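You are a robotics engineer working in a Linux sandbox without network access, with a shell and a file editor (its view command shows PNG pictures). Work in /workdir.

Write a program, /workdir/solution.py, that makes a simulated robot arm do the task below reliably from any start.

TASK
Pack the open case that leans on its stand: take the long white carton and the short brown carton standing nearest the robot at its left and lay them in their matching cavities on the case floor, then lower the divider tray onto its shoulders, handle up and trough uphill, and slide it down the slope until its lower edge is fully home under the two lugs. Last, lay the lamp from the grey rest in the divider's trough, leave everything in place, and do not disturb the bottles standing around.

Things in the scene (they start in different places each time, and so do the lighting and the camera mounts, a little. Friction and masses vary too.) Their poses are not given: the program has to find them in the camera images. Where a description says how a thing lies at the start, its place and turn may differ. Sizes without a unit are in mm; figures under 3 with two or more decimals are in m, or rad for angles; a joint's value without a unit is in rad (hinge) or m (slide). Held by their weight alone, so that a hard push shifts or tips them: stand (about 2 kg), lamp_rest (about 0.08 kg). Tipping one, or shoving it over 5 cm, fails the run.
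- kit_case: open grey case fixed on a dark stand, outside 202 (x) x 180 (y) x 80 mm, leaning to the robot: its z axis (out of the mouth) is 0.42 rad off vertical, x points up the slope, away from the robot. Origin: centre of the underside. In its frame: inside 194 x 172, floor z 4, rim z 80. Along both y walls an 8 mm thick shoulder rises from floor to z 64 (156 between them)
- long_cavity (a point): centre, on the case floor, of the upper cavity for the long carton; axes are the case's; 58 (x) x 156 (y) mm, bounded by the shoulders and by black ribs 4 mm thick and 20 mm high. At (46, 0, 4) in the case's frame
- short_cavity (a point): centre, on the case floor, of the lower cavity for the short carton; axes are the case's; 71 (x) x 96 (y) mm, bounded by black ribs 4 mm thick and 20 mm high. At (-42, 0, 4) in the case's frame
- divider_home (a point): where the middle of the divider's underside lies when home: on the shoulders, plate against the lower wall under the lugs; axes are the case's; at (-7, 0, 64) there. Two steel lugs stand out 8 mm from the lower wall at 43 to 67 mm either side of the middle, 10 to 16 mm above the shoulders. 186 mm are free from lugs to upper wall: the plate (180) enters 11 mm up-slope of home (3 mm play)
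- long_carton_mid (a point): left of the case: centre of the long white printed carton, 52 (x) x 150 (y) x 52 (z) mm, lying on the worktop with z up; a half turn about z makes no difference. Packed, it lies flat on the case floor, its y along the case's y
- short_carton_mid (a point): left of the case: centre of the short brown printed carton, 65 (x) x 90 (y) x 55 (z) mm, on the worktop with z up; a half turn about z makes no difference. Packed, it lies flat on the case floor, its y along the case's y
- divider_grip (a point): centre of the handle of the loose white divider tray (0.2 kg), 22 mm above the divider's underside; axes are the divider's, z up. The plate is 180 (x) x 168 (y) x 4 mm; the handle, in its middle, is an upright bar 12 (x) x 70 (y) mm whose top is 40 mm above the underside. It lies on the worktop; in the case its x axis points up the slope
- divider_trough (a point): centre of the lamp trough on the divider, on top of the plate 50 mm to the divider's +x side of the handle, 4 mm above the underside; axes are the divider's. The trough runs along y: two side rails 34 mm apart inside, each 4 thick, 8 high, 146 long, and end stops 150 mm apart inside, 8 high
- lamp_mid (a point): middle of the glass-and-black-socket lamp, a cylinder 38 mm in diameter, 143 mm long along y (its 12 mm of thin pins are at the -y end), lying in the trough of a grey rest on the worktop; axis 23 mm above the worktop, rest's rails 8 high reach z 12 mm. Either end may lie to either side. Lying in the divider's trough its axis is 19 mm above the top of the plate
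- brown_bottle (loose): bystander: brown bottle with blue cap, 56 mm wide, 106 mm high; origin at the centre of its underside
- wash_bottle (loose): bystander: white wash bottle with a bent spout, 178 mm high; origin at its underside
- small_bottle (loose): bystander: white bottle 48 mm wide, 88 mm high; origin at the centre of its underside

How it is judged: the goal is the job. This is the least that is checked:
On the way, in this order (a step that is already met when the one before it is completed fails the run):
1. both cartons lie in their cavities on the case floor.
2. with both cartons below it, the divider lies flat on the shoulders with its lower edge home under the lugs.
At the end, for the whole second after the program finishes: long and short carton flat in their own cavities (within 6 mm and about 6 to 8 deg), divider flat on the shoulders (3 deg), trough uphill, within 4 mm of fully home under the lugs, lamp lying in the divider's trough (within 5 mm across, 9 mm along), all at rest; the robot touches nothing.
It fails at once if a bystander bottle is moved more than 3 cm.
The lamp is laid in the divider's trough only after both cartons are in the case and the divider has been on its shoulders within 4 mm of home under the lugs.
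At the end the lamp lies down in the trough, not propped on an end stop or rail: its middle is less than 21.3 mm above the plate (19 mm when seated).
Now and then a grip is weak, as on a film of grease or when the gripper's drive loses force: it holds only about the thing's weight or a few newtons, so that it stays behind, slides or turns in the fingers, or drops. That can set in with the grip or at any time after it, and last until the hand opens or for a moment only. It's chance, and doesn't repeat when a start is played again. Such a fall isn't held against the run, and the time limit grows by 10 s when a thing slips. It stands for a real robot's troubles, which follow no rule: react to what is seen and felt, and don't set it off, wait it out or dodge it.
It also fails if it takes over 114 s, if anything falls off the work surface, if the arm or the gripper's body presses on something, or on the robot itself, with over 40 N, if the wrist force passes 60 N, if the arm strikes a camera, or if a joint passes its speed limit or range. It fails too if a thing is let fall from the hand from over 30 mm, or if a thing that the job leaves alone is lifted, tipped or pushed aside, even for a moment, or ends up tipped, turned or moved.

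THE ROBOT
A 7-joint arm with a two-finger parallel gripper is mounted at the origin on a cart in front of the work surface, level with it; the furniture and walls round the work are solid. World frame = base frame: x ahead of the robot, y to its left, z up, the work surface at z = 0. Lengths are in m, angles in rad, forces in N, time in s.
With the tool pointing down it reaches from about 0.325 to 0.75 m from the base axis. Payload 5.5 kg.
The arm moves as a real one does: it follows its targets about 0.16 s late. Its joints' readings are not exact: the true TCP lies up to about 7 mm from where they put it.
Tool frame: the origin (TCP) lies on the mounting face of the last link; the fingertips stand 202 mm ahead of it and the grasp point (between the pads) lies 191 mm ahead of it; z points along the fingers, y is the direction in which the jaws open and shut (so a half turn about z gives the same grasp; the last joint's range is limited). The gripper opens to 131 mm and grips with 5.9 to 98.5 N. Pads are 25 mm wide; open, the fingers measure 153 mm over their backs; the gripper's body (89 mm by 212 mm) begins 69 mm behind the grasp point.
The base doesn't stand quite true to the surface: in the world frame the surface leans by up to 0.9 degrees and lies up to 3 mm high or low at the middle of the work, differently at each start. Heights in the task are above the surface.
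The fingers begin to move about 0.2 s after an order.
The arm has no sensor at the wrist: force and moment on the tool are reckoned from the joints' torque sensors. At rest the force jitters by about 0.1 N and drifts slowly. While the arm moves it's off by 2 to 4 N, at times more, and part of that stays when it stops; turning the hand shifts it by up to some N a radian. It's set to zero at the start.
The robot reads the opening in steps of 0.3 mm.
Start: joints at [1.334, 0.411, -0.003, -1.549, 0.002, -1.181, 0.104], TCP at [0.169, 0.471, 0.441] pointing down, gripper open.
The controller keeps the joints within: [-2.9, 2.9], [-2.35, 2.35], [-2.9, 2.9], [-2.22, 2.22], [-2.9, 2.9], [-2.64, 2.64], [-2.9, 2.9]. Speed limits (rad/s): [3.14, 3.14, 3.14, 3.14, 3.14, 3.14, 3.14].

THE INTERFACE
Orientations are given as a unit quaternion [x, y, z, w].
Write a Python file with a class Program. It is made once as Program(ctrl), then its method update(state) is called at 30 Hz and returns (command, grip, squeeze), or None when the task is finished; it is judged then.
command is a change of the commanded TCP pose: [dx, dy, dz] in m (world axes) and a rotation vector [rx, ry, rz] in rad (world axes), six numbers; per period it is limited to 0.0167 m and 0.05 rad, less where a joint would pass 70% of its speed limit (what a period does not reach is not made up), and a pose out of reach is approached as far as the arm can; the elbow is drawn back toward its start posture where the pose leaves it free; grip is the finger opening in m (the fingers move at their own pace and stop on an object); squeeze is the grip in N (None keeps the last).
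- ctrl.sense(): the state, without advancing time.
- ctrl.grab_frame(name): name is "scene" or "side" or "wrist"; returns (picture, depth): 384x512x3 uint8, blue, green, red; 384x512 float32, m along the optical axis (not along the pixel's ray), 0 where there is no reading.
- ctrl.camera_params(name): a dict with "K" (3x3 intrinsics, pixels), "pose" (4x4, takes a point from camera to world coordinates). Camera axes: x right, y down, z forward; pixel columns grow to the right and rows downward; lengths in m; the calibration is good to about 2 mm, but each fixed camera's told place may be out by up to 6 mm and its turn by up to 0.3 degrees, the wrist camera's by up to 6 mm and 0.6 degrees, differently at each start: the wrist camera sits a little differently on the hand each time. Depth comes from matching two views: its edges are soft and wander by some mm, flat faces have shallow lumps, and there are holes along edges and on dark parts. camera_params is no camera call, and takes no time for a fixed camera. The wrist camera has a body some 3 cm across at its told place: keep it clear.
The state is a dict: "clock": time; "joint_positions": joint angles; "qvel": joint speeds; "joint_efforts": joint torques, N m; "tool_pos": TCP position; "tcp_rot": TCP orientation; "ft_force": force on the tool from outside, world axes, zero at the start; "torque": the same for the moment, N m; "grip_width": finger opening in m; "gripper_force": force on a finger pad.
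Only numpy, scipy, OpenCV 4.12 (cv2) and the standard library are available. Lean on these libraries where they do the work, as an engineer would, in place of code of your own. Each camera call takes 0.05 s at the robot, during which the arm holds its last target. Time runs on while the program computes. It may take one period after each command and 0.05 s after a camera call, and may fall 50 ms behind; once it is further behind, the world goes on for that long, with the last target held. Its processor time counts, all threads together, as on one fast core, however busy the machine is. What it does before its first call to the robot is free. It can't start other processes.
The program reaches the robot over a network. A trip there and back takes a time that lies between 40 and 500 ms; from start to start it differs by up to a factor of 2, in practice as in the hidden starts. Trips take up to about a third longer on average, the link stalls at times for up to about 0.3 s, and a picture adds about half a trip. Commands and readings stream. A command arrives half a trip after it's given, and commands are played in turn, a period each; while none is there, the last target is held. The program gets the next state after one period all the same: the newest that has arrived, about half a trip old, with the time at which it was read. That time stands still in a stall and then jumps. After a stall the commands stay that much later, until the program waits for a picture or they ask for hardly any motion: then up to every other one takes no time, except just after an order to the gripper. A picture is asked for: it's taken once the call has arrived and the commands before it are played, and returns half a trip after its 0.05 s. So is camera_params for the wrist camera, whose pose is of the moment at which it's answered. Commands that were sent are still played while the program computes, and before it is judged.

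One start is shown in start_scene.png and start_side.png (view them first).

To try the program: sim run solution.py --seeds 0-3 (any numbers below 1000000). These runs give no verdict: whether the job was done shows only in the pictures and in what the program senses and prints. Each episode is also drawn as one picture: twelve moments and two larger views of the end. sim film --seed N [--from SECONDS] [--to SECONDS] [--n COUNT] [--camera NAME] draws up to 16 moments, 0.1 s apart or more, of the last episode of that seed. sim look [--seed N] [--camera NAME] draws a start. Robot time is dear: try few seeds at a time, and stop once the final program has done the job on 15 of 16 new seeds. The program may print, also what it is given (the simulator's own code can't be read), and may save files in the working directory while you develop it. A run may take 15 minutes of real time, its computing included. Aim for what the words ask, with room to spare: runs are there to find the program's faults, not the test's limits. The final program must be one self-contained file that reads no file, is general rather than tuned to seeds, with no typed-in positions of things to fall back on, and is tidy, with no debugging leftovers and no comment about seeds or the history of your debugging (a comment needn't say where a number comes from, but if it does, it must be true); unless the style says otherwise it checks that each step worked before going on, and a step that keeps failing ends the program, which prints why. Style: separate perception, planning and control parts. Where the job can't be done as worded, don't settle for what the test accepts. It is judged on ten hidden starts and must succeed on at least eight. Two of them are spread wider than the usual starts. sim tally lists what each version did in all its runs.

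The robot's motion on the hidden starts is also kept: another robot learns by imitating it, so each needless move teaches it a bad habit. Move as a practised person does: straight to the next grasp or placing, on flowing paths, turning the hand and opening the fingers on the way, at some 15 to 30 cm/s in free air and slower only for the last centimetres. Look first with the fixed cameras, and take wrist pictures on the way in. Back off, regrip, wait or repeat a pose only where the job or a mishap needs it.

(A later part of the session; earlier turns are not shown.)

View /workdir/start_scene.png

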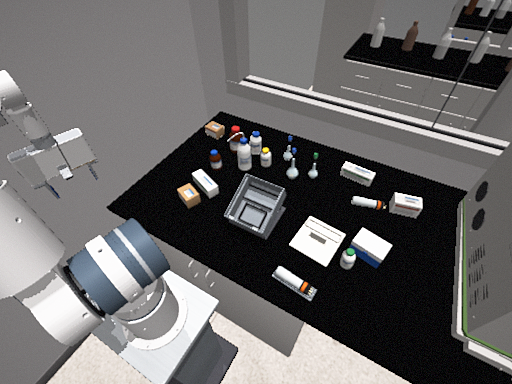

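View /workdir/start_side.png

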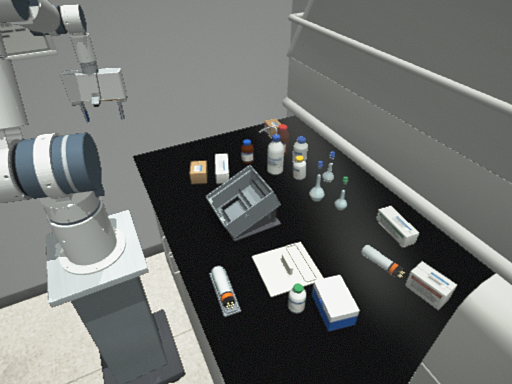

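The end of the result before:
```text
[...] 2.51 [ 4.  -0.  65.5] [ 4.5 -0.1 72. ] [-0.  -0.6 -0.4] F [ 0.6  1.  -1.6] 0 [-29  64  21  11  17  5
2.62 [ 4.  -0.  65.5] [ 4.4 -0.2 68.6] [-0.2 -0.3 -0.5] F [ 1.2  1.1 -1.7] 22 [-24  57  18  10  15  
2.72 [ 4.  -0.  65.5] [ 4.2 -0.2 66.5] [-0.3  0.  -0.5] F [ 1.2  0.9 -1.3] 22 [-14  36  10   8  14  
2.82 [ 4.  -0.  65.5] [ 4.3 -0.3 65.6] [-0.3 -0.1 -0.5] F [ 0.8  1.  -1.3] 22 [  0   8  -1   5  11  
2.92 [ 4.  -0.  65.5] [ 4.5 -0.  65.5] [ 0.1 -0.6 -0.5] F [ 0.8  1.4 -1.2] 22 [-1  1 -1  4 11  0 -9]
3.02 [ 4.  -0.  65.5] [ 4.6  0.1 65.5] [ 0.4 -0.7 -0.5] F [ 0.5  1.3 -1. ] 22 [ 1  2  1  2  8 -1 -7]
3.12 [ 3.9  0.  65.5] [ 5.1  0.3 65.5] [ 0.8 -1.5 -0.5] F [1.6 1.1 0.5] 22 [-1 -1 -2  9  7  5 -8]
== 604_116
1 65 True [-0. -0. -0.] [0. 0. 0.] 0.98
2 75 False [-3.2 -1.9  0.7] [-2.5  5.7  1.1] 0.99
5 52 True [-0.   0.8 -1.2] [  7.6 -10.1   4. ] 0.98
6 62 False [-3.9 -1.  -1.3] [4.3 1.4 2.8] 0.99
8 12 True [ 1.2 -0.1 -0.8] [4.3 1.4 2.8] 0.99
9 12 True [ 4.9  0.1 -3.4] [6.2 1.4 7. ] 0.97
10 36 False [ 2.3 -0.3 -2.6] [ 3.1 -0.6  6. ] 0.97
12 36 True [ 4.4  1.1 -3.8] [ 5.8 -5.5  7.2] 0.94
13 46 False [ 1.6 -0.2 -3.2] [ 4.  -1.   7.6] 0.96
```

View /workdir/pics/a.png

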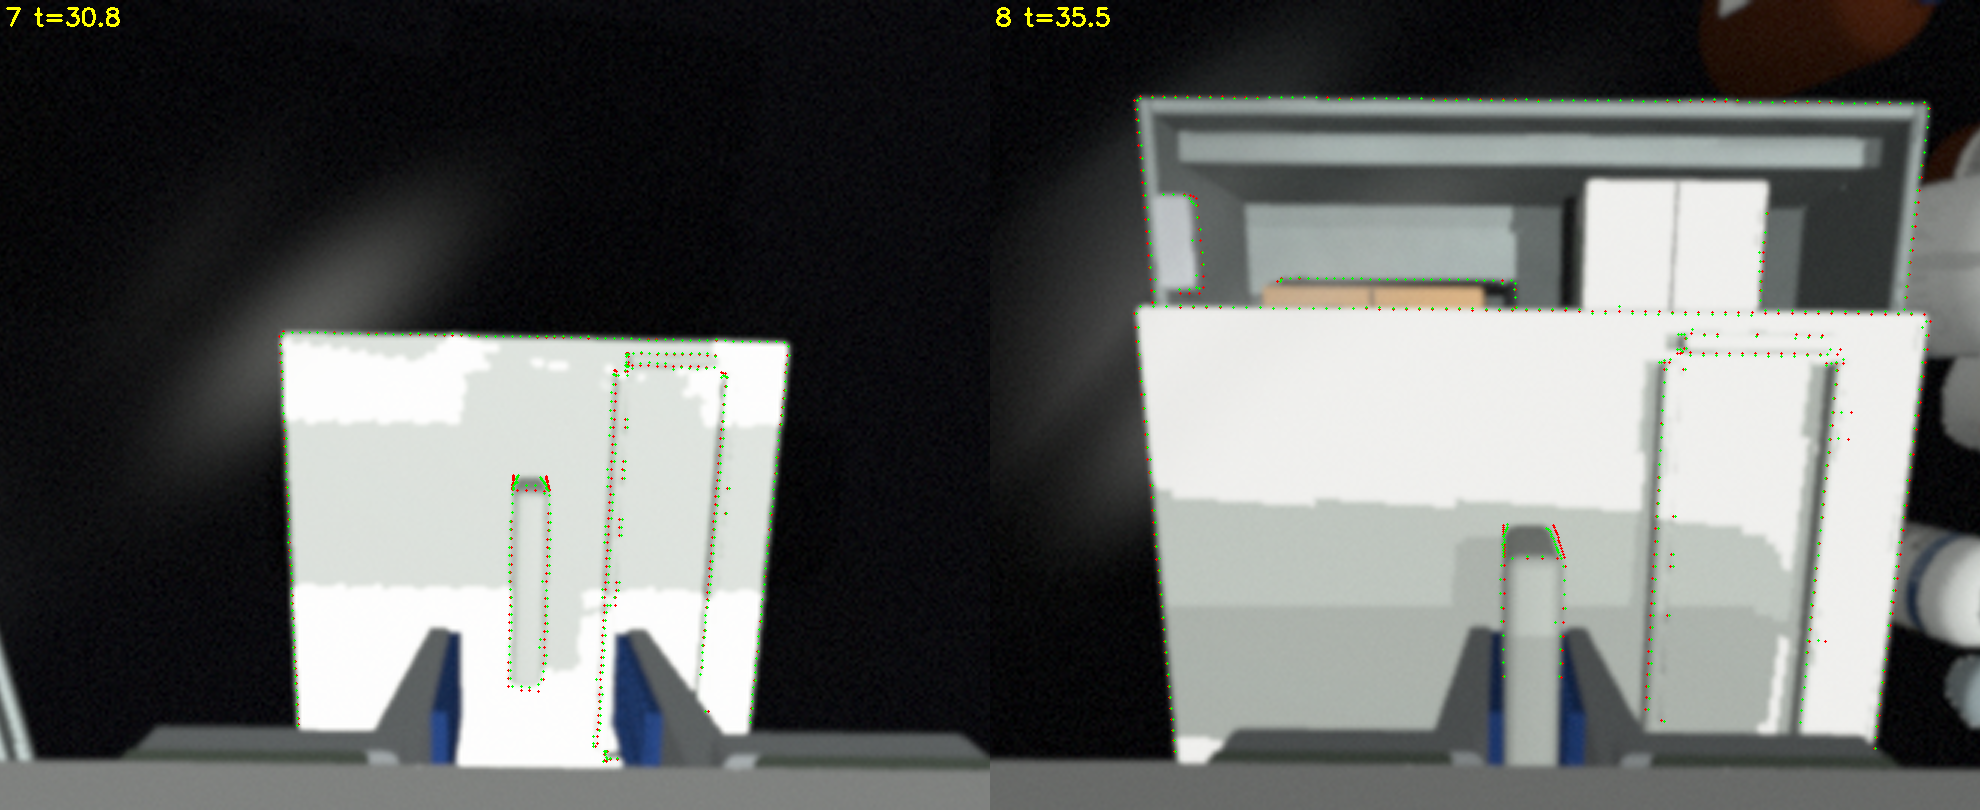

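```bash
cd /workdir && cat > dev/t21.py <<'E'
import pickle,sys,glob
exec(open('solution.py').read())
A=[]
for f in sorted(glob.glob('data/run_*.pkl')):
    if '_re' in f: continue
    R=pickle.load(open(f,'rb'));o=f[9:-4].ljust(9)
    for j,v in enumerate(R['views']):
        C=[x[3] for x in R['fits'] if x[1]=='case' and x[0]==j]
        if v[5]['gripper_force']<3 or not C: continue
        up=C[-1][:3,2];t0=v[5]['clock'];F=[];zs=[]
        for st,T,op,t in R['states']:
            if st['clock']>t0:
                if op>0 or st['clock']>t0+4.5 or (zs and T[:3,3]@up>min(zs)+.004): break
                F.append(st['ft_force']@up);zs.append(T[:3,3]@up)
        if len(F)<20: continue
        F=np.array(F[:-1]);o+=f" | w{v[5]['grip_width']*1000:.0f} {np.max(F-v[5]['ft_force']@up):4.1f} {np.max(F-np.minimum.accumulate(F)):4.1f}"
    print(o)
E
python3 dev/t21.py
```

```text
498_100   | w65  2.6  2.9 | w52  1.9  2.2 | w12  0.8  2.2 | w36  1.1  1.2
511_10    | w90  0.8  2.5
553_28    | w65  1.2  1.9 | w52  0.6  1.8 | w12  2.6  2.7 | w36  1.5  1.7
564_21    | w65  0.7  1.8 | w52  1.8  2.1 | w12  1.0  1.8 | w36  1.2  1.4
573_76    | w65  0.7  1.5 | w52  6.6  6.7 | w52 28.2 28.8 | w52  2.2  1.9 | w12  0.7  2.2 | w36  1.0  1.7
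584_-51   | w65  1.3  2.7 | w52  0.8  1.7 | w12  2.4  2.8 | w36  2.0  2.1
595_-19   | w65  2.1  2.2 | w52  1.4  3.0 | w12  0.8  2.0 | w36  1.4  1.5
604_116   | w65  1.2  2.2 | w52  1.3  1.8 | w12  6.4  7.5 | w12  0.5  1.1 | w36  1.4  1.6
606_38    | w65  1.9  2.2 | w52  6.1  6.2 | w52 25.1 26.3 | w52  1.5  1.7 | w12  2.3  2.8
613_-40   | w65  1.9  1.9 | w52  1.1  1.7 | w12  0.7  1.3 | w36  0.8  1.7
631_73    | w65  1.3  2.6 | w52  0.5  1.4 | w12  0.7  1.5 | w36  1.6  1.7
640_-37   | w65  1.6  2.2 | w52 14.0 14.7 | w52  0.8  1.6 | w12 18.2 18.3 | w12  2.4  2.5 | w36  2.1  2.6
640_-60   | w65 23.3 24.8 | w65  1.8  1.8 | w52  0.7  1.5 | w12  1.2  1.0 | w36 26.3 26.9 | w35  2.0  2.3
640_80    | w65  1.6  2.1 | w52  0.9  1.5 | w12  1.1  1.4 | w36  1.5  1.7
647_22    | w90  1.2  1.5 | w52  1.8  2.5 | w12  2.1  2.1 | w36  0.8  1.8
662_-79   | w65  1.6  2.2 | w52  1.0  2.3 | w12 38.3 39.1 | w12  1.0  1.5
dropA12   | w65  0.7  1.5 | w52  6.6  6.7 | w52 28.2 28.8 | w52  2.2  1.9 | w12  0.7  2.2 | w36  1.0  1.7
dropB1    | w65  7.7  9.5
dropC10   | w65  1.9  2.2 | w52  6.1  6.2 | w52 25.1 26.3 | w52  1.5  1.7 | w12  2.3  2.8
```

```bash
cd /workdir && PYTHONPATH=dev python3 - <<'E'
from ed import sub
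sub('parts/1_model.py',("let_go=shift(4 * MM, 0, 65.5 * MM)","let_go=shift(3.4 * MM, 0, 65.5 * MM)"))
sub('parts/4_ctrl.py',("blocked = arm.force_guard(up, 6.0)","blocked = arm.force_guard(up, 3.8)      # a caught thing turns in the pads at about 4 N"))
E
cat parts/[1-4]*.py > solution.py; awk 'length>100' solution.py; md5sum solution.py; sim run solution.py --seeds 201,300-302 | grep -v drawn
```

```text
41cecf1e9bca8b6a85c6f1eeb1ecc5da  solution.py
seed 201: ran (49.17 s, 1.38 s of it while the program computed)
  peaks (forces smoothed over 0.04 s; joint_speed as a share of its limit): {'wrist_N': 19.71, 'joint_speed': 0.37}
  printed:
    short carton: in place, off by -1.8, 2.4, -0.1 mm and 0.012 rad
    long carton: in place, off by -2.6, 2.3, 1.1 mm and 0.007 rad
    divider: in place, off by -0.1, 1.5, 0.8 mm and 0.006 rad
    lamp: in place, off by -2.0, 1.9, -0.5 mm and 0.004 rad
    The case is packed.
seed 300: ran (45.42 s, 1.43 s of it while the program computed)
  peaks (forces smoothed over 0.04 s; joint_speed as a share of its limit): {'wrist_N': 18.39, 'joint_speed': 0.3}
  printed:
    short carton: in place, off by -2.4, 0.0, -0.0 mm and 0.008 rad
    long carton: in place, off by -2.6, 1.4, 0.7 mm and 0.005 rad
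    divider: in place, off by -0.2, 1.4, 1.0 mm and 0.008 rad
    lamp: in place, off by -2.1, 1.8, -0.5 mm and 0.010 rad
    The case is packed.
seed 301: ran (48.06 s, 1.4 s of it while the program computed)
  peaks (forces smoothed over 0.04 s; joint_speed as a share of its limit): {'wrist_N': 13.81, 'joint_speed': 0.44}
  printed:
    short carton: in place, off by -1.6, 1.1, -0.2 mm and 0.023 rad
    long carton: in place, off by -3.0, -0.0, 0.4 mm and 0.003 rad
    divider: in place, off by -0.1, 0.9, 0.6 mm and 0.007 rad
    lamp: in place, off by -1.7, 0.1, -0.4 mm and 0.004 rad
    The case is packed.
seed 302: ran (47.03 s, 1.51 s of it while the program computed)
  peaks (forces smoothed over 0.04 s; joint_speed as a share of its limit): {'wrist_N': 21.17, 'joint_speed': 0.32}
  printed:
    short carton: in place, off by -2.6, 1.5, -0.3 mm and 0.006 rad
    long carton: in place, off by -2.7, 1.5, 0.3 mm and 0.002 rad
    divider: in place, off by -0.1, 0.8, 0.2 mm and 0.005 rad
    lamp: in place, off by -2.1, 1.4, -0.3 mm and 0.006 rad
    The case is packed.
4 run
```

```bash
cd /workdir && sim run solution.py --seeds 303-306 | grep -v drawn; sim run solution.py --seeds 307-310 | grep -v drawn
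```

```text
seed 303: ran (49.3 s, 1.6 s of it while the program computed)
  peaks (forces smoothed over 0.04 s; joint_speed as a share of its limit): {'wrist_N': 11.5, 'joint_speed': 0.33}
  printed:
    short carton: in place, off by -2.1, 0.2, -0.0 mm and 0.006 rad
    long carton: it slipped out of the fingers
    long carton: carrying on from where it lies
    long carton: in place, off by -2.7, -0.2, 0.6 mm and 0.005 rad
    divider: in place, off by 0.0, 0.9, 0.2 mm and 0.007 rad
    lamp: in place, off by -2.0, 1.8, -0.4 mm and 0.008 rad
    The case is packed.
seed 304: ran (109.62 s, 11.39 s of it while the program computed)
  peaks (forces smoothed over 0.04 s; joint_speed as a share of its limit): {'wrist_N': 22.63, 'joint_speed': 0.47}
  printed:
    short carton: in place, off by -2.2, 2.2, -0.2 mm and 0.011 rad
    long carton: in place, off by -2.7, 0.7, 0.6 mm and 0.004 rad
    divider: put down for a better grasp
    divider: in place, off by 0.0, 0.7, 0.7 mm and 0.003 rad
    lamp: not in place, off by -26.3, 2.7, -0.2 mm and 0.016 rad
    lamp: not in place, off by -26.2, -0.0, -0.1 mm and 0.011 rad
    lamp: not in place, off by -26.2, -0.2, 0.0 mm and 0.012 rad
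    lamp: not in place, off by -26.2, -0.0, 0.1 mm and 0.014 rad
    lamp: not in place, off by -26.0, -0.2, -0.1 mm and 0.011 rad
    Stopped: the lamp is not in place after 5 attempts.
seed 305: ran (49.88 s, 1.52 s of it while the program computed)
  peaks (forces smoothed over 0.04 s; joint_speed as a share of its limit): {'wrist_N': 17.42, 'joint_speed': 0.29}
  printed:
    short carton: in place, off by -1.5, 2.3, -0.1 mm and 0.019 rad
    long carton: in place, off by -2.8, 2.2, 0.6 mm and 0.004 rad
    divider: in place, off by -0.1, 1.5, 0.7 mm and 0.005 rad
    lamp: in place, off by -2.3, 2.1, -0.2 mm and 0.008 rad
    The case is packed.
seed 306: ran (62.73 s, 2.14 s of it while the program computed)
  peaks (forces smoothed over 0.04 s; joint_speed as a share of its limit): {'wrist_N': 9.16, 'joint_speed': 0.48}
  printed:
    short carton: in place, off by -2.2, 1.0, -0.7 mm and 0.004 rad
    long carton: in place, off by -2.7, 0.2, 0.9 mm and 0.004 rad
    divider: in place, off by 0.3, 1.2, 0.4 mm and 0.003 rad
    lamp: not in place, off by -1.7, -11.6, -0.5 mm and 0.014 rad
    lamp: in place, off by -1.8, 1.1, -0.5 mm and 0.015 rad
    The case is packed.
4 run
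seed 307: ran (47.94 s, 1.49 s of it while the program computed)
  peaks (forces smoothed over 0.04 s; joint_speed as a share of its limit): {'wrist_N': 18.53, 'joint_speed': 0.41}
  printed:
    short carton: in place, off by -2.3, -0.9, 0.1 mm and 0.008 rad
    long carton: in place, off by -2.6, 0.6, 0.8 mm and 0.007 rad
    divider: in place, off by -0.9, -0.7, 0.5 mm and 0.004 rad
    lamp: in place, off by -2.3, 1.9, -0.4 mm and 0.007 rad
    The case is packed.
seed 308: ran (48.13 s, 1.41 s of it while the program computed)
  peaks (forces smoothed over 0.04 s; joint_speed as a share of its limit): {'wrist_N': 20.9, 'joint_speed': 0.38}
  printed:
    short carton: in place, off by -2.2, 2.0, -0.2 mm and 0.011 rad
    long carton: in place, off by -2.7, 1.4, 0.3 mm and 0.002 rad
    divider: in place, off by 0.1, -0.3, 0.5 mm and 0.003 rad
    lamp: in place, off by -1.8, 1.7, -0.3 mm and 0.006 rad
    The case is packed.
seed 309: ran (48.62 s, 1.45 s of it while the program computed)
  peaks (forces smoothed over 0.04 s; joint_speed as a share of its limit): {'wrist_N': 15.52, 'joint_speed': 0.43}
  printed:
    short carton: in place, off by -2.7, 0.7, -0.0 mm and 0.017 rad
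    long carton: in place, off by -2.7, 1.9, 0.2 mm and 0.002 rad
    divider: in place, off by -0.1, 1.1, 0.3 mm and 0.005 rad
    lamp: in place, off by -2.1, 2.5, -0.2 mm and 0.008 rad
    The case is packed.
seed 310: ran (50.19 s, 1.41 s of it while the program computed)
  peaks (forces smoothed over 0.04 s; joint_speed as a share of its limit): {'wrist_N': 13.18, 'joint_speed': 0.38}
  printed:
    short carton: in place, off by -2.4, -0.5, -0.1 mm and 0.006 rad
    long carton: in place, off by -2.8, 0.8, 0.8 mm and 0.007 rad
    divider: it slipped out of the fingers
    divider: carrying on from where it lies
    divider: in place, off by 0.1, -0.1, 0.4 mm and 0.003 rad
    lamp: in place, off by -2.0, 0.4, -0.3 mm and 0.006 rad
    The case is packed.
4 run
```

```bash
cd /workdir && python3 dev/ends.py 304 306; cp pics/a.png pics/c.png; sim film --seed 304 --from 24 --to 54 --n 16 --camera wrist;  sim film --seed 306 --from 39 --to 51 --n 16 --camera wrist
```

View /workdir/pics/c.png

View /workdir/pics/part_3_304.png

View /workdir/pics/part_4_306.png

```text
picture: /workdir/pics/part_3_304.png
picture: /workdir/pics/part_4_306.png
```

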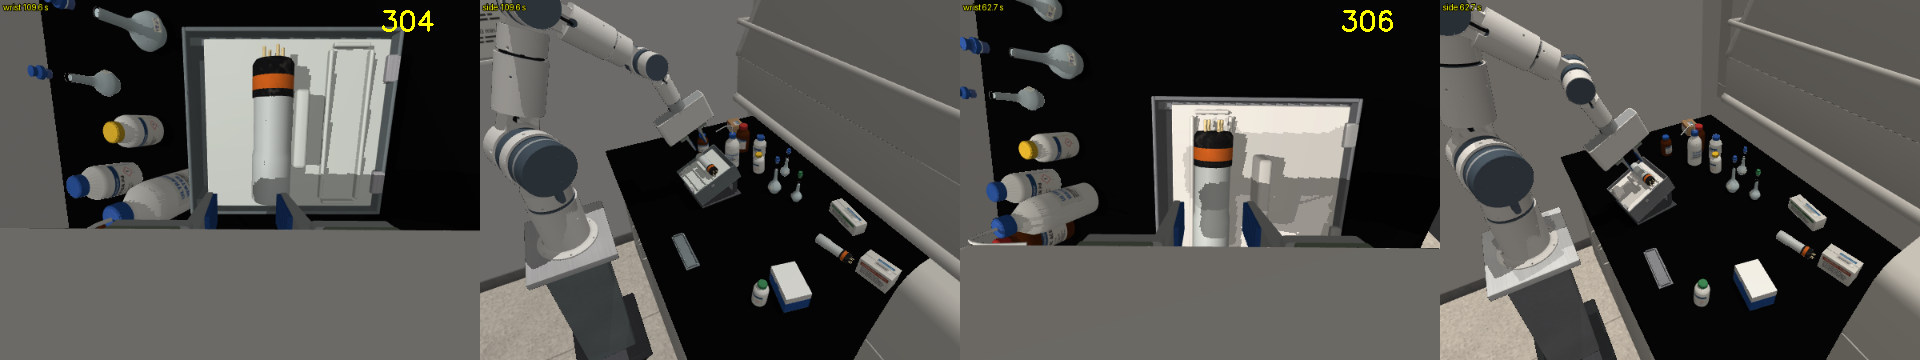

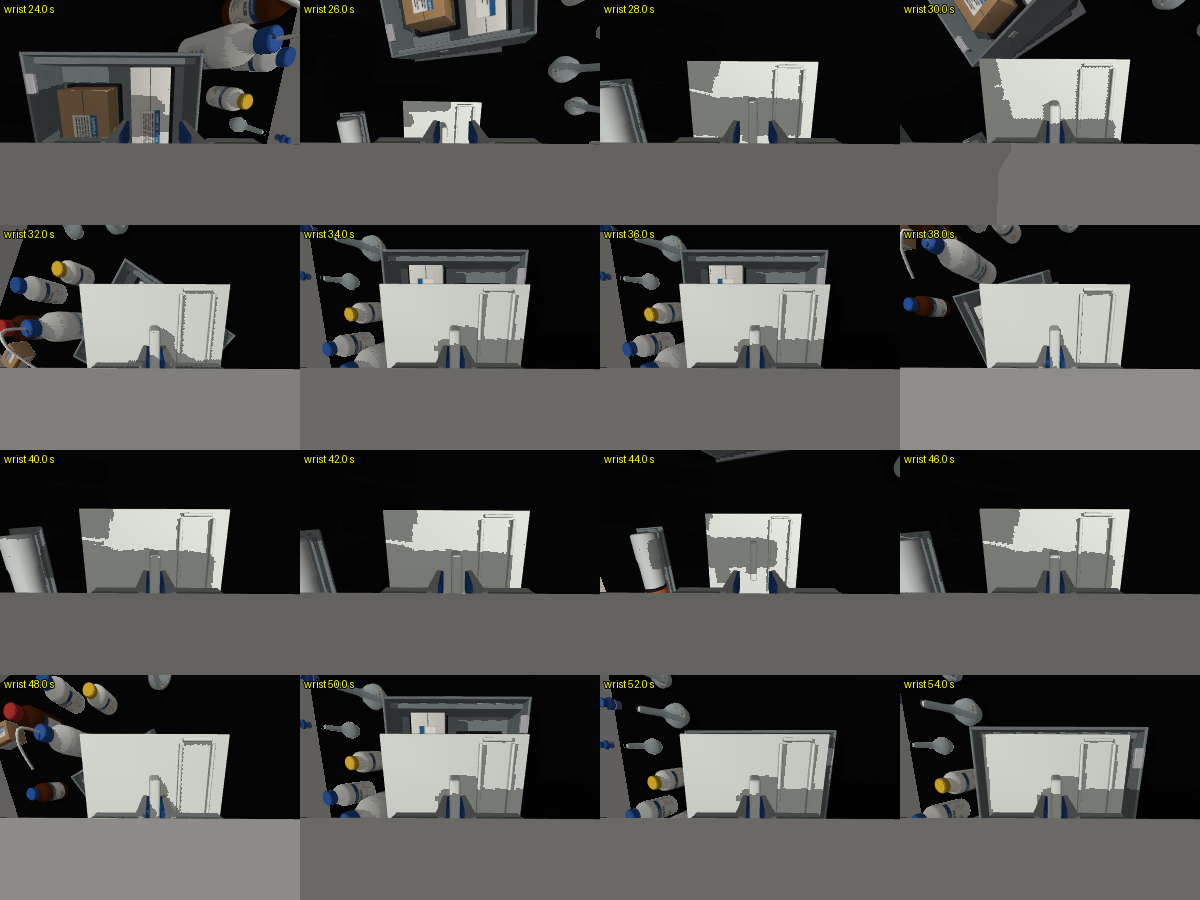

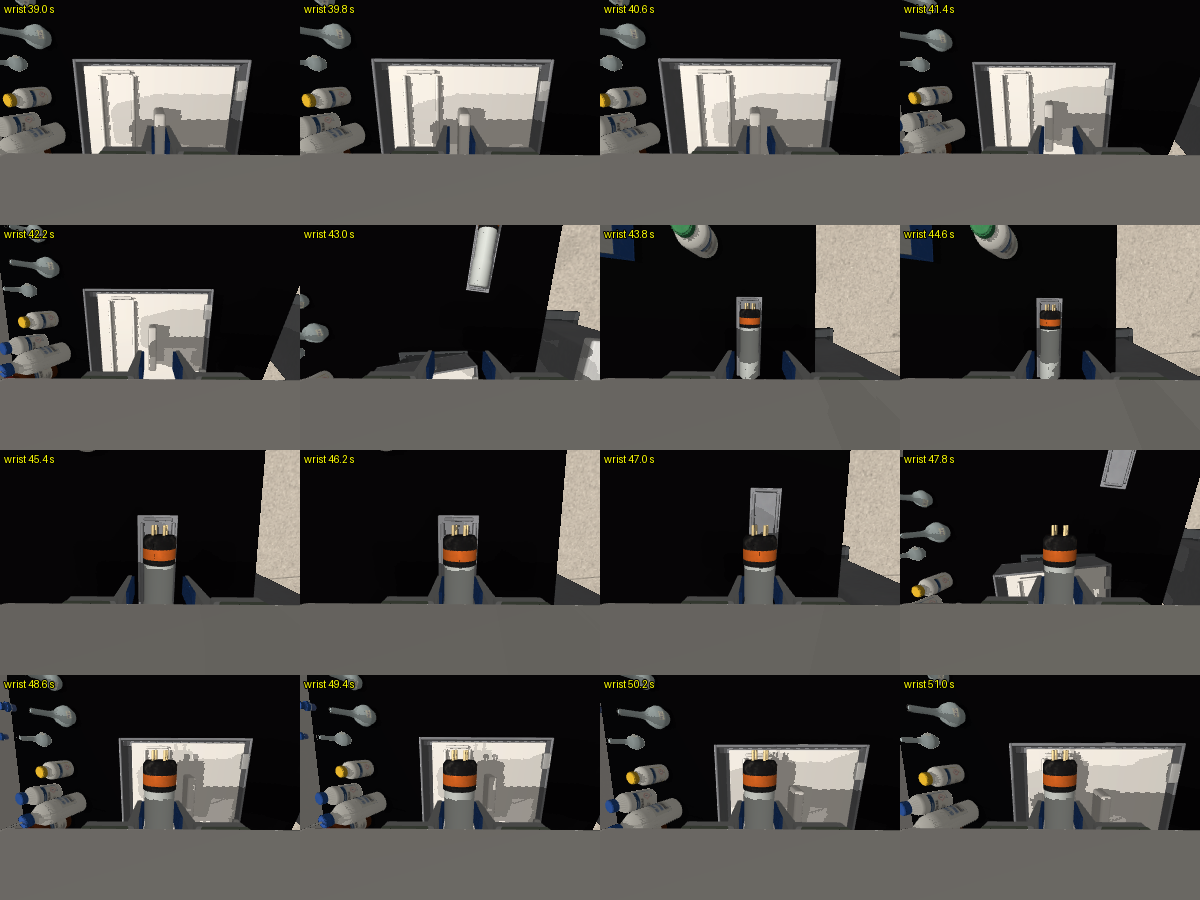

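```bash
cd /workdir && cat > dev/cut.py <<'E'
exec(open('/workdir/dev/wrap.py').read())
def hook(s,st,r): return None if st['clock']>(36 if TRAY not in s.packed and s.scene.starts['divider'][0,0]<0 else 58) else r
Program.hook=hook
E
sim run dev/cut.py --seeds 304,306 > data/l0.txt; grep -E "seed|divider|lamp|saved" data/l0.txt | cut -c1-140
```

```text
seed 304: ran (37.55 s, 2.38 s of it while the program computed)
          grasp divider cost 0.00 at [ 0.  0. 23.] z [ 0.  0. -1.] open 36 0.01s
          fit divider score 0.88 moved [-2.9 -9.6 -2.7] [-11.3   6.   11.3]
          fit divider score 0.88 moved [ 0. 15. -0.] [-0.   0.1 -0. ]
          fit divider score 0.88 moved [ -0. -15.  -0.] [ 0.1  0.  -0. ]
          grasp divider cost 0.00 at [ 0.  0. 23.] z [ 0.  0. -1.] open 36 0.02s
          fit divider score 0.85 moved [-0.3  0.7  0.1] [-3.2  2.  -0.6]
          fit divider score 0.85 moved [ -0.3 -14.3   0.1] [-3.3  2.  -0.8]
          fit divider score 0.85 moved [-0.2  0.7 14.1] [-3.1  2.1 -0.6]
          fit divider score 0.85 moved [ -0.3 -14.3  14.1] [-3.1  1.9 -0.7]
          fit divider score 0.85 moved [-0.3 -8.3  1.6] [-403.1    1.8   -0.9]
          fit divider score 0.85 moved [ -0.3 -23.3   1.6] [-403.2    1.8   -1. ]
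          fit divider score 0.60 moved [ -0.2 -35.4  27.2] [-407.1    5.     9.2]
          fit divider score 0.59 moved [ -0.6 -52.4  28.3] [-399.8   -3.9  -32.5]
          fit divider score 0.85 moved [-0.3  9.6  2.3] [398.4   2.2   0. ]
          fit divider score 0.85 moved [-0.3 -5.4  2.3] [398.2   2.3  -0. ]
          fit divider score 0.85 moved [-0.3  9.6 16.2] [396.8   2.1  -0.2]
          fit divider score 0.85 moved [-0.3 -5.4 16.2] [396.9   2.   -0.2]
          fit divider score 0.36 moved [ -2.2 -36.9  17.9] [-481.2    7.8  -61.2]
          fit divider score 0.85 moved [ -0.2 -30.9   6.6] [-803.2    1.7   -1.6]
          fit divider score 0.30 moved [ -1.4 -48.8  44.6] [-581.2  -23.4  -40.1]
          fit divider score 0.55 moved [ -1.9 -58.5  49.5] [-800.5  -31.   -78.8]
          fit divider score 0.85 moved [-0.3 16.9  7.6] [796.8   2.1   0.1]
          fit divider score 0.84 moved [0.7 3.6 9.6] [793.8  17.  -33.9]
          fit divider score 0.85 moved [-0.2 16.9 21.6] [796.8   2.2   0.2]
          fit divider score 0.85 moved [-0.3  1.9 21.6] [796.8   2.1   0.1]
    saved 606_7
seed 306: ran (56.77 s, 2.17 s of it while the program computed)
          grasp divider cost 0.00 at [ 0.  0. 23.] z [ 0.  0. -1.] open 36 0.01s
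          fit divider score 0.83 moved [2.4 4.4 0. ] [ 0.9 -9.3  6. ]
          fit divider score 0.83 moved [-0.  15.3  0. ] [-0.2  0.5 -0.4]
          fit divider score 0.83 moved [-0.  -5.8 -0. ] [-0.4  0.   2.4]
          fit divider score 0.84 moved [-0.   0.9 -0.2] [ -2.7   1.4 101.2]
          fit divider score 0.12 moved [-18.7   2.    4. ] [ 185.7  -31.7 -266.2]
          fit divider score 1.00 moved [-0.7  0.2  0.4] [-5.2 -4.3  1.9]
    divider: it was not where it was expected
          grasp divider cost 0.00 at [ 0.  0. 23.] z [ 0.  0. -1.] open 36 0.02s
          fit divider score 1.00 moved [ 3.3  3.5 -1.7] [11.8  9.8  0.6]
          grasp divider cost 0.00 at [ 0.  0. 23.] z [ 0.  0. -1.] open 36 0.02s
          fit divider score 0.98 moved [-0.5 -0.4  2.4] [-3.9  6.8  0.4]
          fit divider score 0.99 moved [0.2 1.7 0.4] [-1.   0.5 -0.3]
    divider: in place, off by 0.2, 1.5, 0.4 mm and 0.001 rad
          grasp lamp cost 0.00 at [0. 0. 3.] z [ 0.  0. -1.] open 60 0.02s
          fit lamp score 1.00 moved [11.1  7.5 -2.5] [26.5 -0.1 -7.6]
          grasp lamp cost 0.00 at [0. 0. 3.] z [ 0.  0. -1.] open 60 0.02s
          fit lamp score 0.88 moved [ 0.4 -4.3  3.8] [ 112.5   -8.4 -148.2]
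          fit lamp score 0.72 moved [ -0.2 -25.    3.6] [ 126.8  -10.5 -164.5]
          fit lamp score 0.74 moved [ -0.5 -10.1  17.3] [ 123.2  -10.2 -164.9]
          fit lamp score 1.00 moved [ -0.5 -15.7  16.8] [  8.6  -0.1 -14.7]
          fit lamp score 1.00 moved [-1.7  1.4 -2.1] [10.6 -0.  -2.7]
          fit divider score 1.00 moved [-0.1 -0.  -0.2] [-2.  -1.3  2.2]
    lamp: in place, off by -2.0, 1.3, -0.5 mm and 0.014 rad
    saved 475_-14
seed 304 drawn, picture: /workdir/pics/film_73_304.png
seed 306 drawn, picture: /workdir/pics/film_73_306.png
```

```bash
cd /workdir && cat > dev/t22.py <<'E'
import pickle,sys,glob
exec(open('solution.py').read())
np.set_printoptions(precision=2,suppress=True,linewidth=200)
_d=divider_heading;out=[]
def divider_heading(pose,points):
    r=_d(pose,points);L=apply(inv(r),points);m=DIVIDER.in_bounds(L,.02);L=L[m]
    im=np.zeros((440,440,3),np.uint8);c=cv2.applyColorMap(np.clip(L[:,2]/.02*255,0,255).astype(np.uint8)[:,None],cv2.COLORMAP_TURBO)[:,0]
    for p,k in zip(L,c): cv2.circle(im,(int(220+p[0]*2000),int(220-p[1]*2000)),2,k.tolist(),-1)
    out.append(im);print('yaw',round(np.arctan2(r[1,0],r[0,0]),2),'median z',np.median(L[:,2])*1000);return r
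for tag in sys.argv[1:]:
    R=pickle.load(open(f'data/run_{tag}.pkl','rb'));Scene([View(*f) for f in R['fixed'][:2]])
cv2.imwrite('pics/c.png',np.hstack(out))
E
python3 dev/t22.py 606_7 475_-14 604_116 647_22; python3 dev/show.py 475_-14 12,13; grep -E "look|lamp|case" data/l0.txt | tail -14 | cut -c1-150
```

View /workdir/pics/c.png

View /workdir/pics/a.png

```text
yaw 3.02 median z 2.965344522972221
yaw 1.51 median z 3.2844228621853078
yaw -0.15 median z 3.1544006162247307
yaw -0.06 median z 3.14201603064559
       t=47.02 look [ 1.1  0.1 -1. ] w 60.1 q [-0.45, 0.65, -0.28, -1.61, 0.21, -0.92, 0.86]
          fit lamp score 1.00 moved [11.1  7.5 -2.5] [26.5 -0.1 -7.6]
          grasp lamp cost 0.00 at [0. 0. 3.] z [ 0.  0. -1.] open 60 0.02s
       t=51.87 look [-0.1 -0.1 -0.2] w 35.9 q [0.19, 0.16, -0.15, -2.12, 0.18, -0.46, 1.34]
          fit lamp score 0.88 moved [ 0.4 -4.3  3.8] [ 112.5   -8.4 -148.2]
          fit lamp score 0.72 moved [ -0.2 -25.    3.6] [ 126.8  -10.5 -164.5]
          fit lamp score 0.74 moved [ -0.5 -10.1  17.3] [ 123.2  -10.2 -164.9]
          fit lamp score 1.00 moved [ -0.5 -15.7  16.8] [  8.6  -0.1 -14.7]
          fit case score 0.98 moved [-1.5  1.7 -1.6] [1.2 1.  0.6]
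       t=55.08 look [-0.   0.5 -1.1] w 45.9 q [0.29, 0.17, -0.24, -2.1, 0.18, -0.47, 1.34]
          fit case score 0.96 moved [-2.3 -0.   1.9] [ 1.8  3.8 -0.1]
          fit lamp score 1.00 moved [-1.7  1.4 -2.1] [10.6 -0.  -2.7]
    lamp: in place, off by -2.0, 1.3, -0.5 mm and 0.014 rad
    The case is packed.
```

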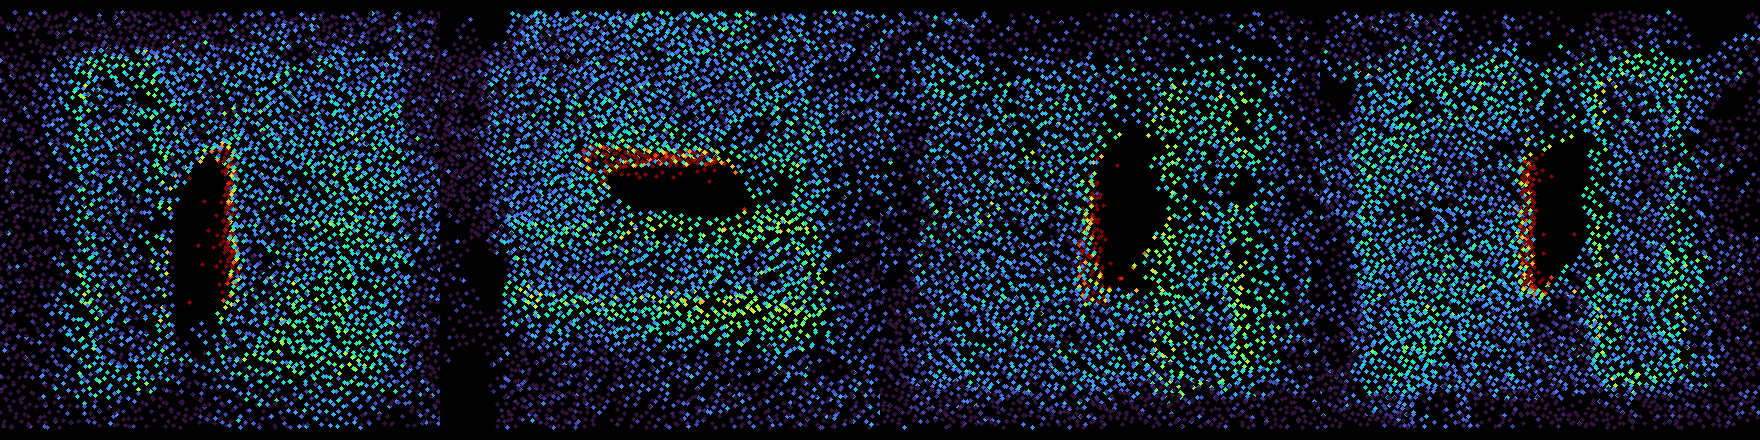

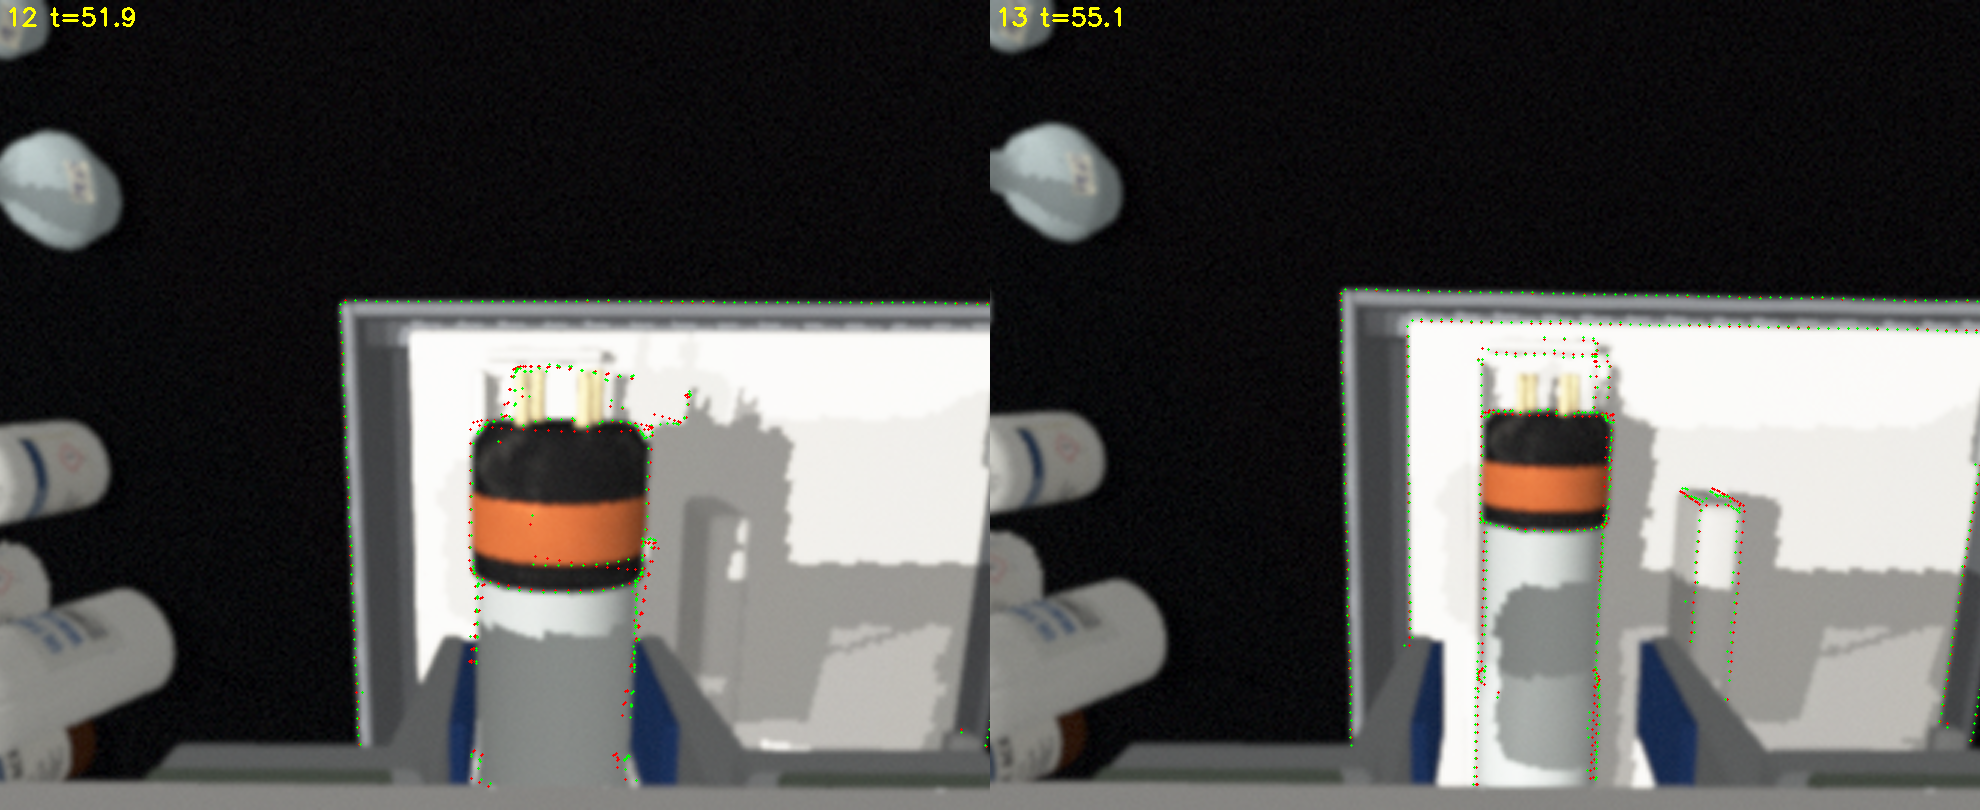

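```bash
cd /workdir && cat > dev/t23.py <<'E'
import pickle,sys,glob
exec(open('solution.py').read())
np.set_printoptions(precision=1,suppress=True,linewidth=200)
for f in sorted(glob.glob('data/run_*.pkl')):
    if '_re' in f or '662' in f: continue
    R=pickle.load(open(f,'rb'));o=f[9:-4].ljust(9)
    for j,n,g,p,s in R['fits']:
        if n!='lamp' or s<.97: continue
        im,dp,K,P,H,st=R['views'][j];v=View(im,dp,K,P,nearest=.11)
        L=apply(inv(p),v.points[is_orange(v.colours)]);b=L[LAMP.in_bounds(L,.015),1]*1000
        o+=f' | {len(b)}'+(f' {np.percentile(b,[3,97])}' if len(b)>10 else '')
    print(o)
E
python3 dev/t23.py
```

```text
475_-14   | 433 [-46.  -33.2] | 1080 [-45.6 -33.9] | 600 [-46.  -33.7]
498_100   | 0 | 0 | 471 [-46.3 -34. ]
511_10   
553_28    | 362 [-46.9 -34.3] | 0 | 431 [-45.7 -34.2]
564_21    | 365 [-46.6 -34.3] | 0 | 441 [-46.2 -34.3]
573_76    | 349 [-47.5 -35.4] | 260 [-47.3 -34.1] | 171 [-47.9 -34.1] | 47 [-48.4 -33.7] | 0 | 296 [-42.9 -33.9]
584_-51   | 122 [-39.9 -34.6] | 1074 [-44.9 -33.2] | 578 [-45.4 -34. ]
595_-19   | 293 [-47.3 -34.5] | 0 | 405 [-46.5 -35. ]
604_116   | 359 [-46.1 -33.8] | 0 | 327 [-44.1 -33.7]
606_38    | 343 [-47.1 -33.8] | 333 [-47.1 -34.1] | 340 [-47.  -34.2] | 355 [-46.9 -34.1] | 356 [-47.1 -34.1] | 357 [-47.  -34.3]
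606_7    
613_-40   | 328 [-47.2 -34.9] | 0 | 215 [-46.1 -34.6]
631_73    | 226 [-47.  -34.4] | 0 | 139 [-43.1 -35.1]
640_-37   | 343 [-47.  -34.3] | 0 | 441 [-46.  -34.9]
640_-60   | 371 [-47. -34.] | 0 | 0 | 469 [-46.9 -34.6]
640_80    | 352 [-46.6 -34.6] | 0 | 435 [-46.2 -34.8]
647_22    | 392 [-45.8 -33.4] | 979 [-45.7 -34.8] | 449 [-44.8 -34.7]
dropA12   | 349 [-47.5 -35.4] | 260 [-47.3 -34.1] | 171 [-47.9 -34.1] | 47 [-48.4 -33.7] | 0 | 296 [-42.9 -33.9]
dropB1   
dropC10   | 343 [-47.1 -33.8] | 333 [-47.1 -34.1] | 340 [-47.  -34.2] | 355 [-46.9 -34.1] | 356 [-47.1 -34.1] | 357 [-47.  -34.3]
```

```bash
cd /workdir && cat > dev/edit7.py <<'E'
from ed import sub
s=open('parts/2_perc.py').read()
old=s[s.index('def divider_heading('):s.index('def find_lamp(')]
sub('parts/2_perc.py',
(old,'''def divider_heading(pose, points):
    """The plate's pose turned so that y runs along the handle and the trough lies toward +x."""
    local = apply(inv(pose), points)
    local = local[DIVIDER.in_bounds(local, [0, 0, 5 * MM])]
    handle = local[(local[:, 2] > 14 * MM) & np.all(np.abs(local[:, :2]) < 55 * MM, axis=1)]
    quarter = len(handle) > 5 and handle[:, 0].std() > handle[:, 1].std()

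    def rails(guess):
        """How far two ridges stand over the floor between them and the plate beyond."""
        x, y, z = apply(inv(guess) @ pose, local).T
        bins = np.round(x / CELL).astype(int)
        places = np.arange(4, 23)
        profile = np.nan_to_num(ndimage.mean(z, np.where(np.abs(y) < 0.065, bins, 0), places),
                                nan=np.median(z))
        return max(np.interp(np.array([31, 69, 44, 56]) * MM + offset, places * CELL,
                             np.minimum(profile, 12 * MM)) @ [1, 1, -1, -1]
                   for offset in np.arange(-12, 13, 2) * MM)
    return max((pose @ turn((quarter / 2 + half) * np.pi * Z) for half in (0, 1)), key=rails)


'''),
("def top_patch(",'''def on_band(pose, view):
    """The lamp's pose slid along its axis to suit the orange band, if that is in sight."""
    orange = apply(inv(pose), view.points[is_orange(view.colours)])
    along = orange[LAMP.in_bounds(orange, 15 * MM), 1]
    return pose @ shift(y=np.percentile(along, 97) - LAMP_BAND_EDGE) if len(along) > 100 else pose


def top_patch('''),
("""        pose = guess
        for _ in range(3):
            before = pose
""","""        if name == "lamp":      # its pins are not in the shape, and would draw the fit askew
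            guess = on_band(guess, view)
            points = points[apply(inv(guess), points)[:, 1] > -50 * MM]
        pose = guess
        for _ in range(3):
            before = pose
"""),
("            pose = lying(pose[:3, 3], pose[:3, 1], guess[:3, 2])","            pose = on_band(lying(pose[:3, 3], pose[:3, 1], guess[:3, 2]), view)"),
("""        if score < CERTAIN and name != "case":      # an end out of sight does not draw the fit
            slid = [self.fit(name, pose @ shift(y=side * 15 * MM), view, points) for side in SIDES]
            pose, score = max([(pose, score)] + slid, key=lambda fit: fit[1])
""","""        if score < CERTAIN:
            others = [self.fit(name, pose @ change, view, points) for change in LOOKALIKES[name]]
            pose, score = max([(pose, score)] + others, key=lambda fit: fit[1])
"""),
("ANY_TURN, YAW_ONLY, NO_TURN = (1, 1, 1), (0, 0, 1), (0, 0, 0)\n",
"""ANY_TURN, YAW_ONLY, NO_TURN = (1, 1, 1), (0, 0, 1), (0, 0, 0)

# Changes of pose that a fit does not find by itself: the plate turned, or an end out of sight.
LOOKALIKES = {**{name: [shift(y=side * 15 * MM) for side in SIDES] for name in SHAPES},
              "divider": [turn(k * np.pi / 2 * Z) for k in (1, 2, 3)], "case": []}
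"""),
)
sub('parts/1_model.py',
("LAMP_BAND = -41 * MM                                                             # orange ring",
 "LAMP_BAND, LAMP_BAND_EDGE = -41 * MM, -34.2 * MM        # the orange ring's middle and inner edge"))
E
PYTHONPATH=dev python3 dev/edit7.py; cat parts/[1-4]*.py > solution.py; awk 'length>100' solution.py
cat > dev/t24.py <<'E'
import pickle,glob
src=open('solution.py').read().replace("    return max((pose @ turn((quarter","    LOG.append([rails(pose @ turn((quarter / 2 + h) * np.pi * Z))*1000 for h in (0,1)]+[len(handle),*handle[:,:2].std(0)*1000])\n    return max((pose @ turn((quarter");LOG=[]
exec(src)
np.set_printoptions(precision=1,suppress=True,linewidth=170)
S=[(f's{k}',[(*d[n][:2],d[n][2]['K'],d[n][2]['pose']) for n in ('scene','side')]) for k,d in enumerate(pickle.load(open(f'data/s{k}.pkl','rb')) for k in range(12))]
S+=[(f[9:-4],pickle.load(open(f,'rb'))['fixed'][:2]) for f in sorted(glob.glob('data/run_[0-9]*.pkl'))]
for t,fx in S:
    p=Scene([View(*f) for f in fx]).poses['divider'];print(t,round(np.arctan2(p[1,0],p[0,0]),2),np.array(LOG[-1]))
E
python3 dev/t24.py
```

```text
s0 0.14 [  1.2   4.8 170.   18.3   4.6]
s1 -0.15 [  0.9   7.4 162.   20.3   3.7]
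s2 -0.08 [  1.1   7.4 148.   20.7   7.5]
s3 0.18 [  1.    6.  207.   20.    4.9]
s4 0.16 [  0.9   6.9 151.   19.8   4.1]
s5 -0.18 [  0.9   7.4 115.   22.1   5. ]
s6 -0.04 [  0.8   6.  132.   20.4   4.3]
s7 -0.12 [  0.2   7.8 143.   19.6   4.6]
s8 0.2 [  1.5   8.  190.   18.7   4.5]
s9 0.07 [  0.7   5.6 152.   19.1   6.2]
s10 -0.07 [  1.    7.1 153.   19.6   4. ]
s11 -0.13 [  0.3   6.6 121.   20.9   3.7]
475_-14 3.08 [  7.    1.8 180.   20.2   7.1]
498_100 0.07 [  0.7   5.6 152.   19.1   6.2]
511_10 0.2 [  1.5   8.  190.   18.7   4.5]
553_28 0.01 [  2.8   6.9 137.   21.3   5.4]
564_21 -0.12 [  0.2   7.8 143.   19.6   4.6]
573_76 -0.03 [  0.9   8.  161.   18.9   4.7]
584_-51 -0.02 [  1.5   6.2 151.   21.7   5.2]
595_-19 -0.07 [  1.    7.1 153.   19.6   4. ]
604_116 -0.15 [  0.2   5.5 126.   17.5   5.2]
606_38 -0.13 [  0.3   6.6 121.   20.9   3.7]
606_7 -0.12 [  0.6   6.2 138.   21.7   4.1]
613_-40 -0.1 [  1.    7.5 158.   21.1   5. ]
631_73 -0.04 [  1.4   8.6 174.   20.3   4. ]
640_-37 0.18 [  1.    6.  207.   20.    4.9]
640_-60 -0.15 [  0.9   7.4 162.   20.3   3.7]
640_80 0.06 [  1.4   6.1 125.   21.    3.9]
647_22 -0.06 [  0.6   6.8 148.   20.8   4. ]
662_-79 0.14 [  1.2   4.8 170.   18.3   4.6]
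scipy/ndimage/_measurements.py:810: RuntimeWarning: invalid value encountered in divide
  return sum / np.asanyarray(count).astype(np.float64)
```

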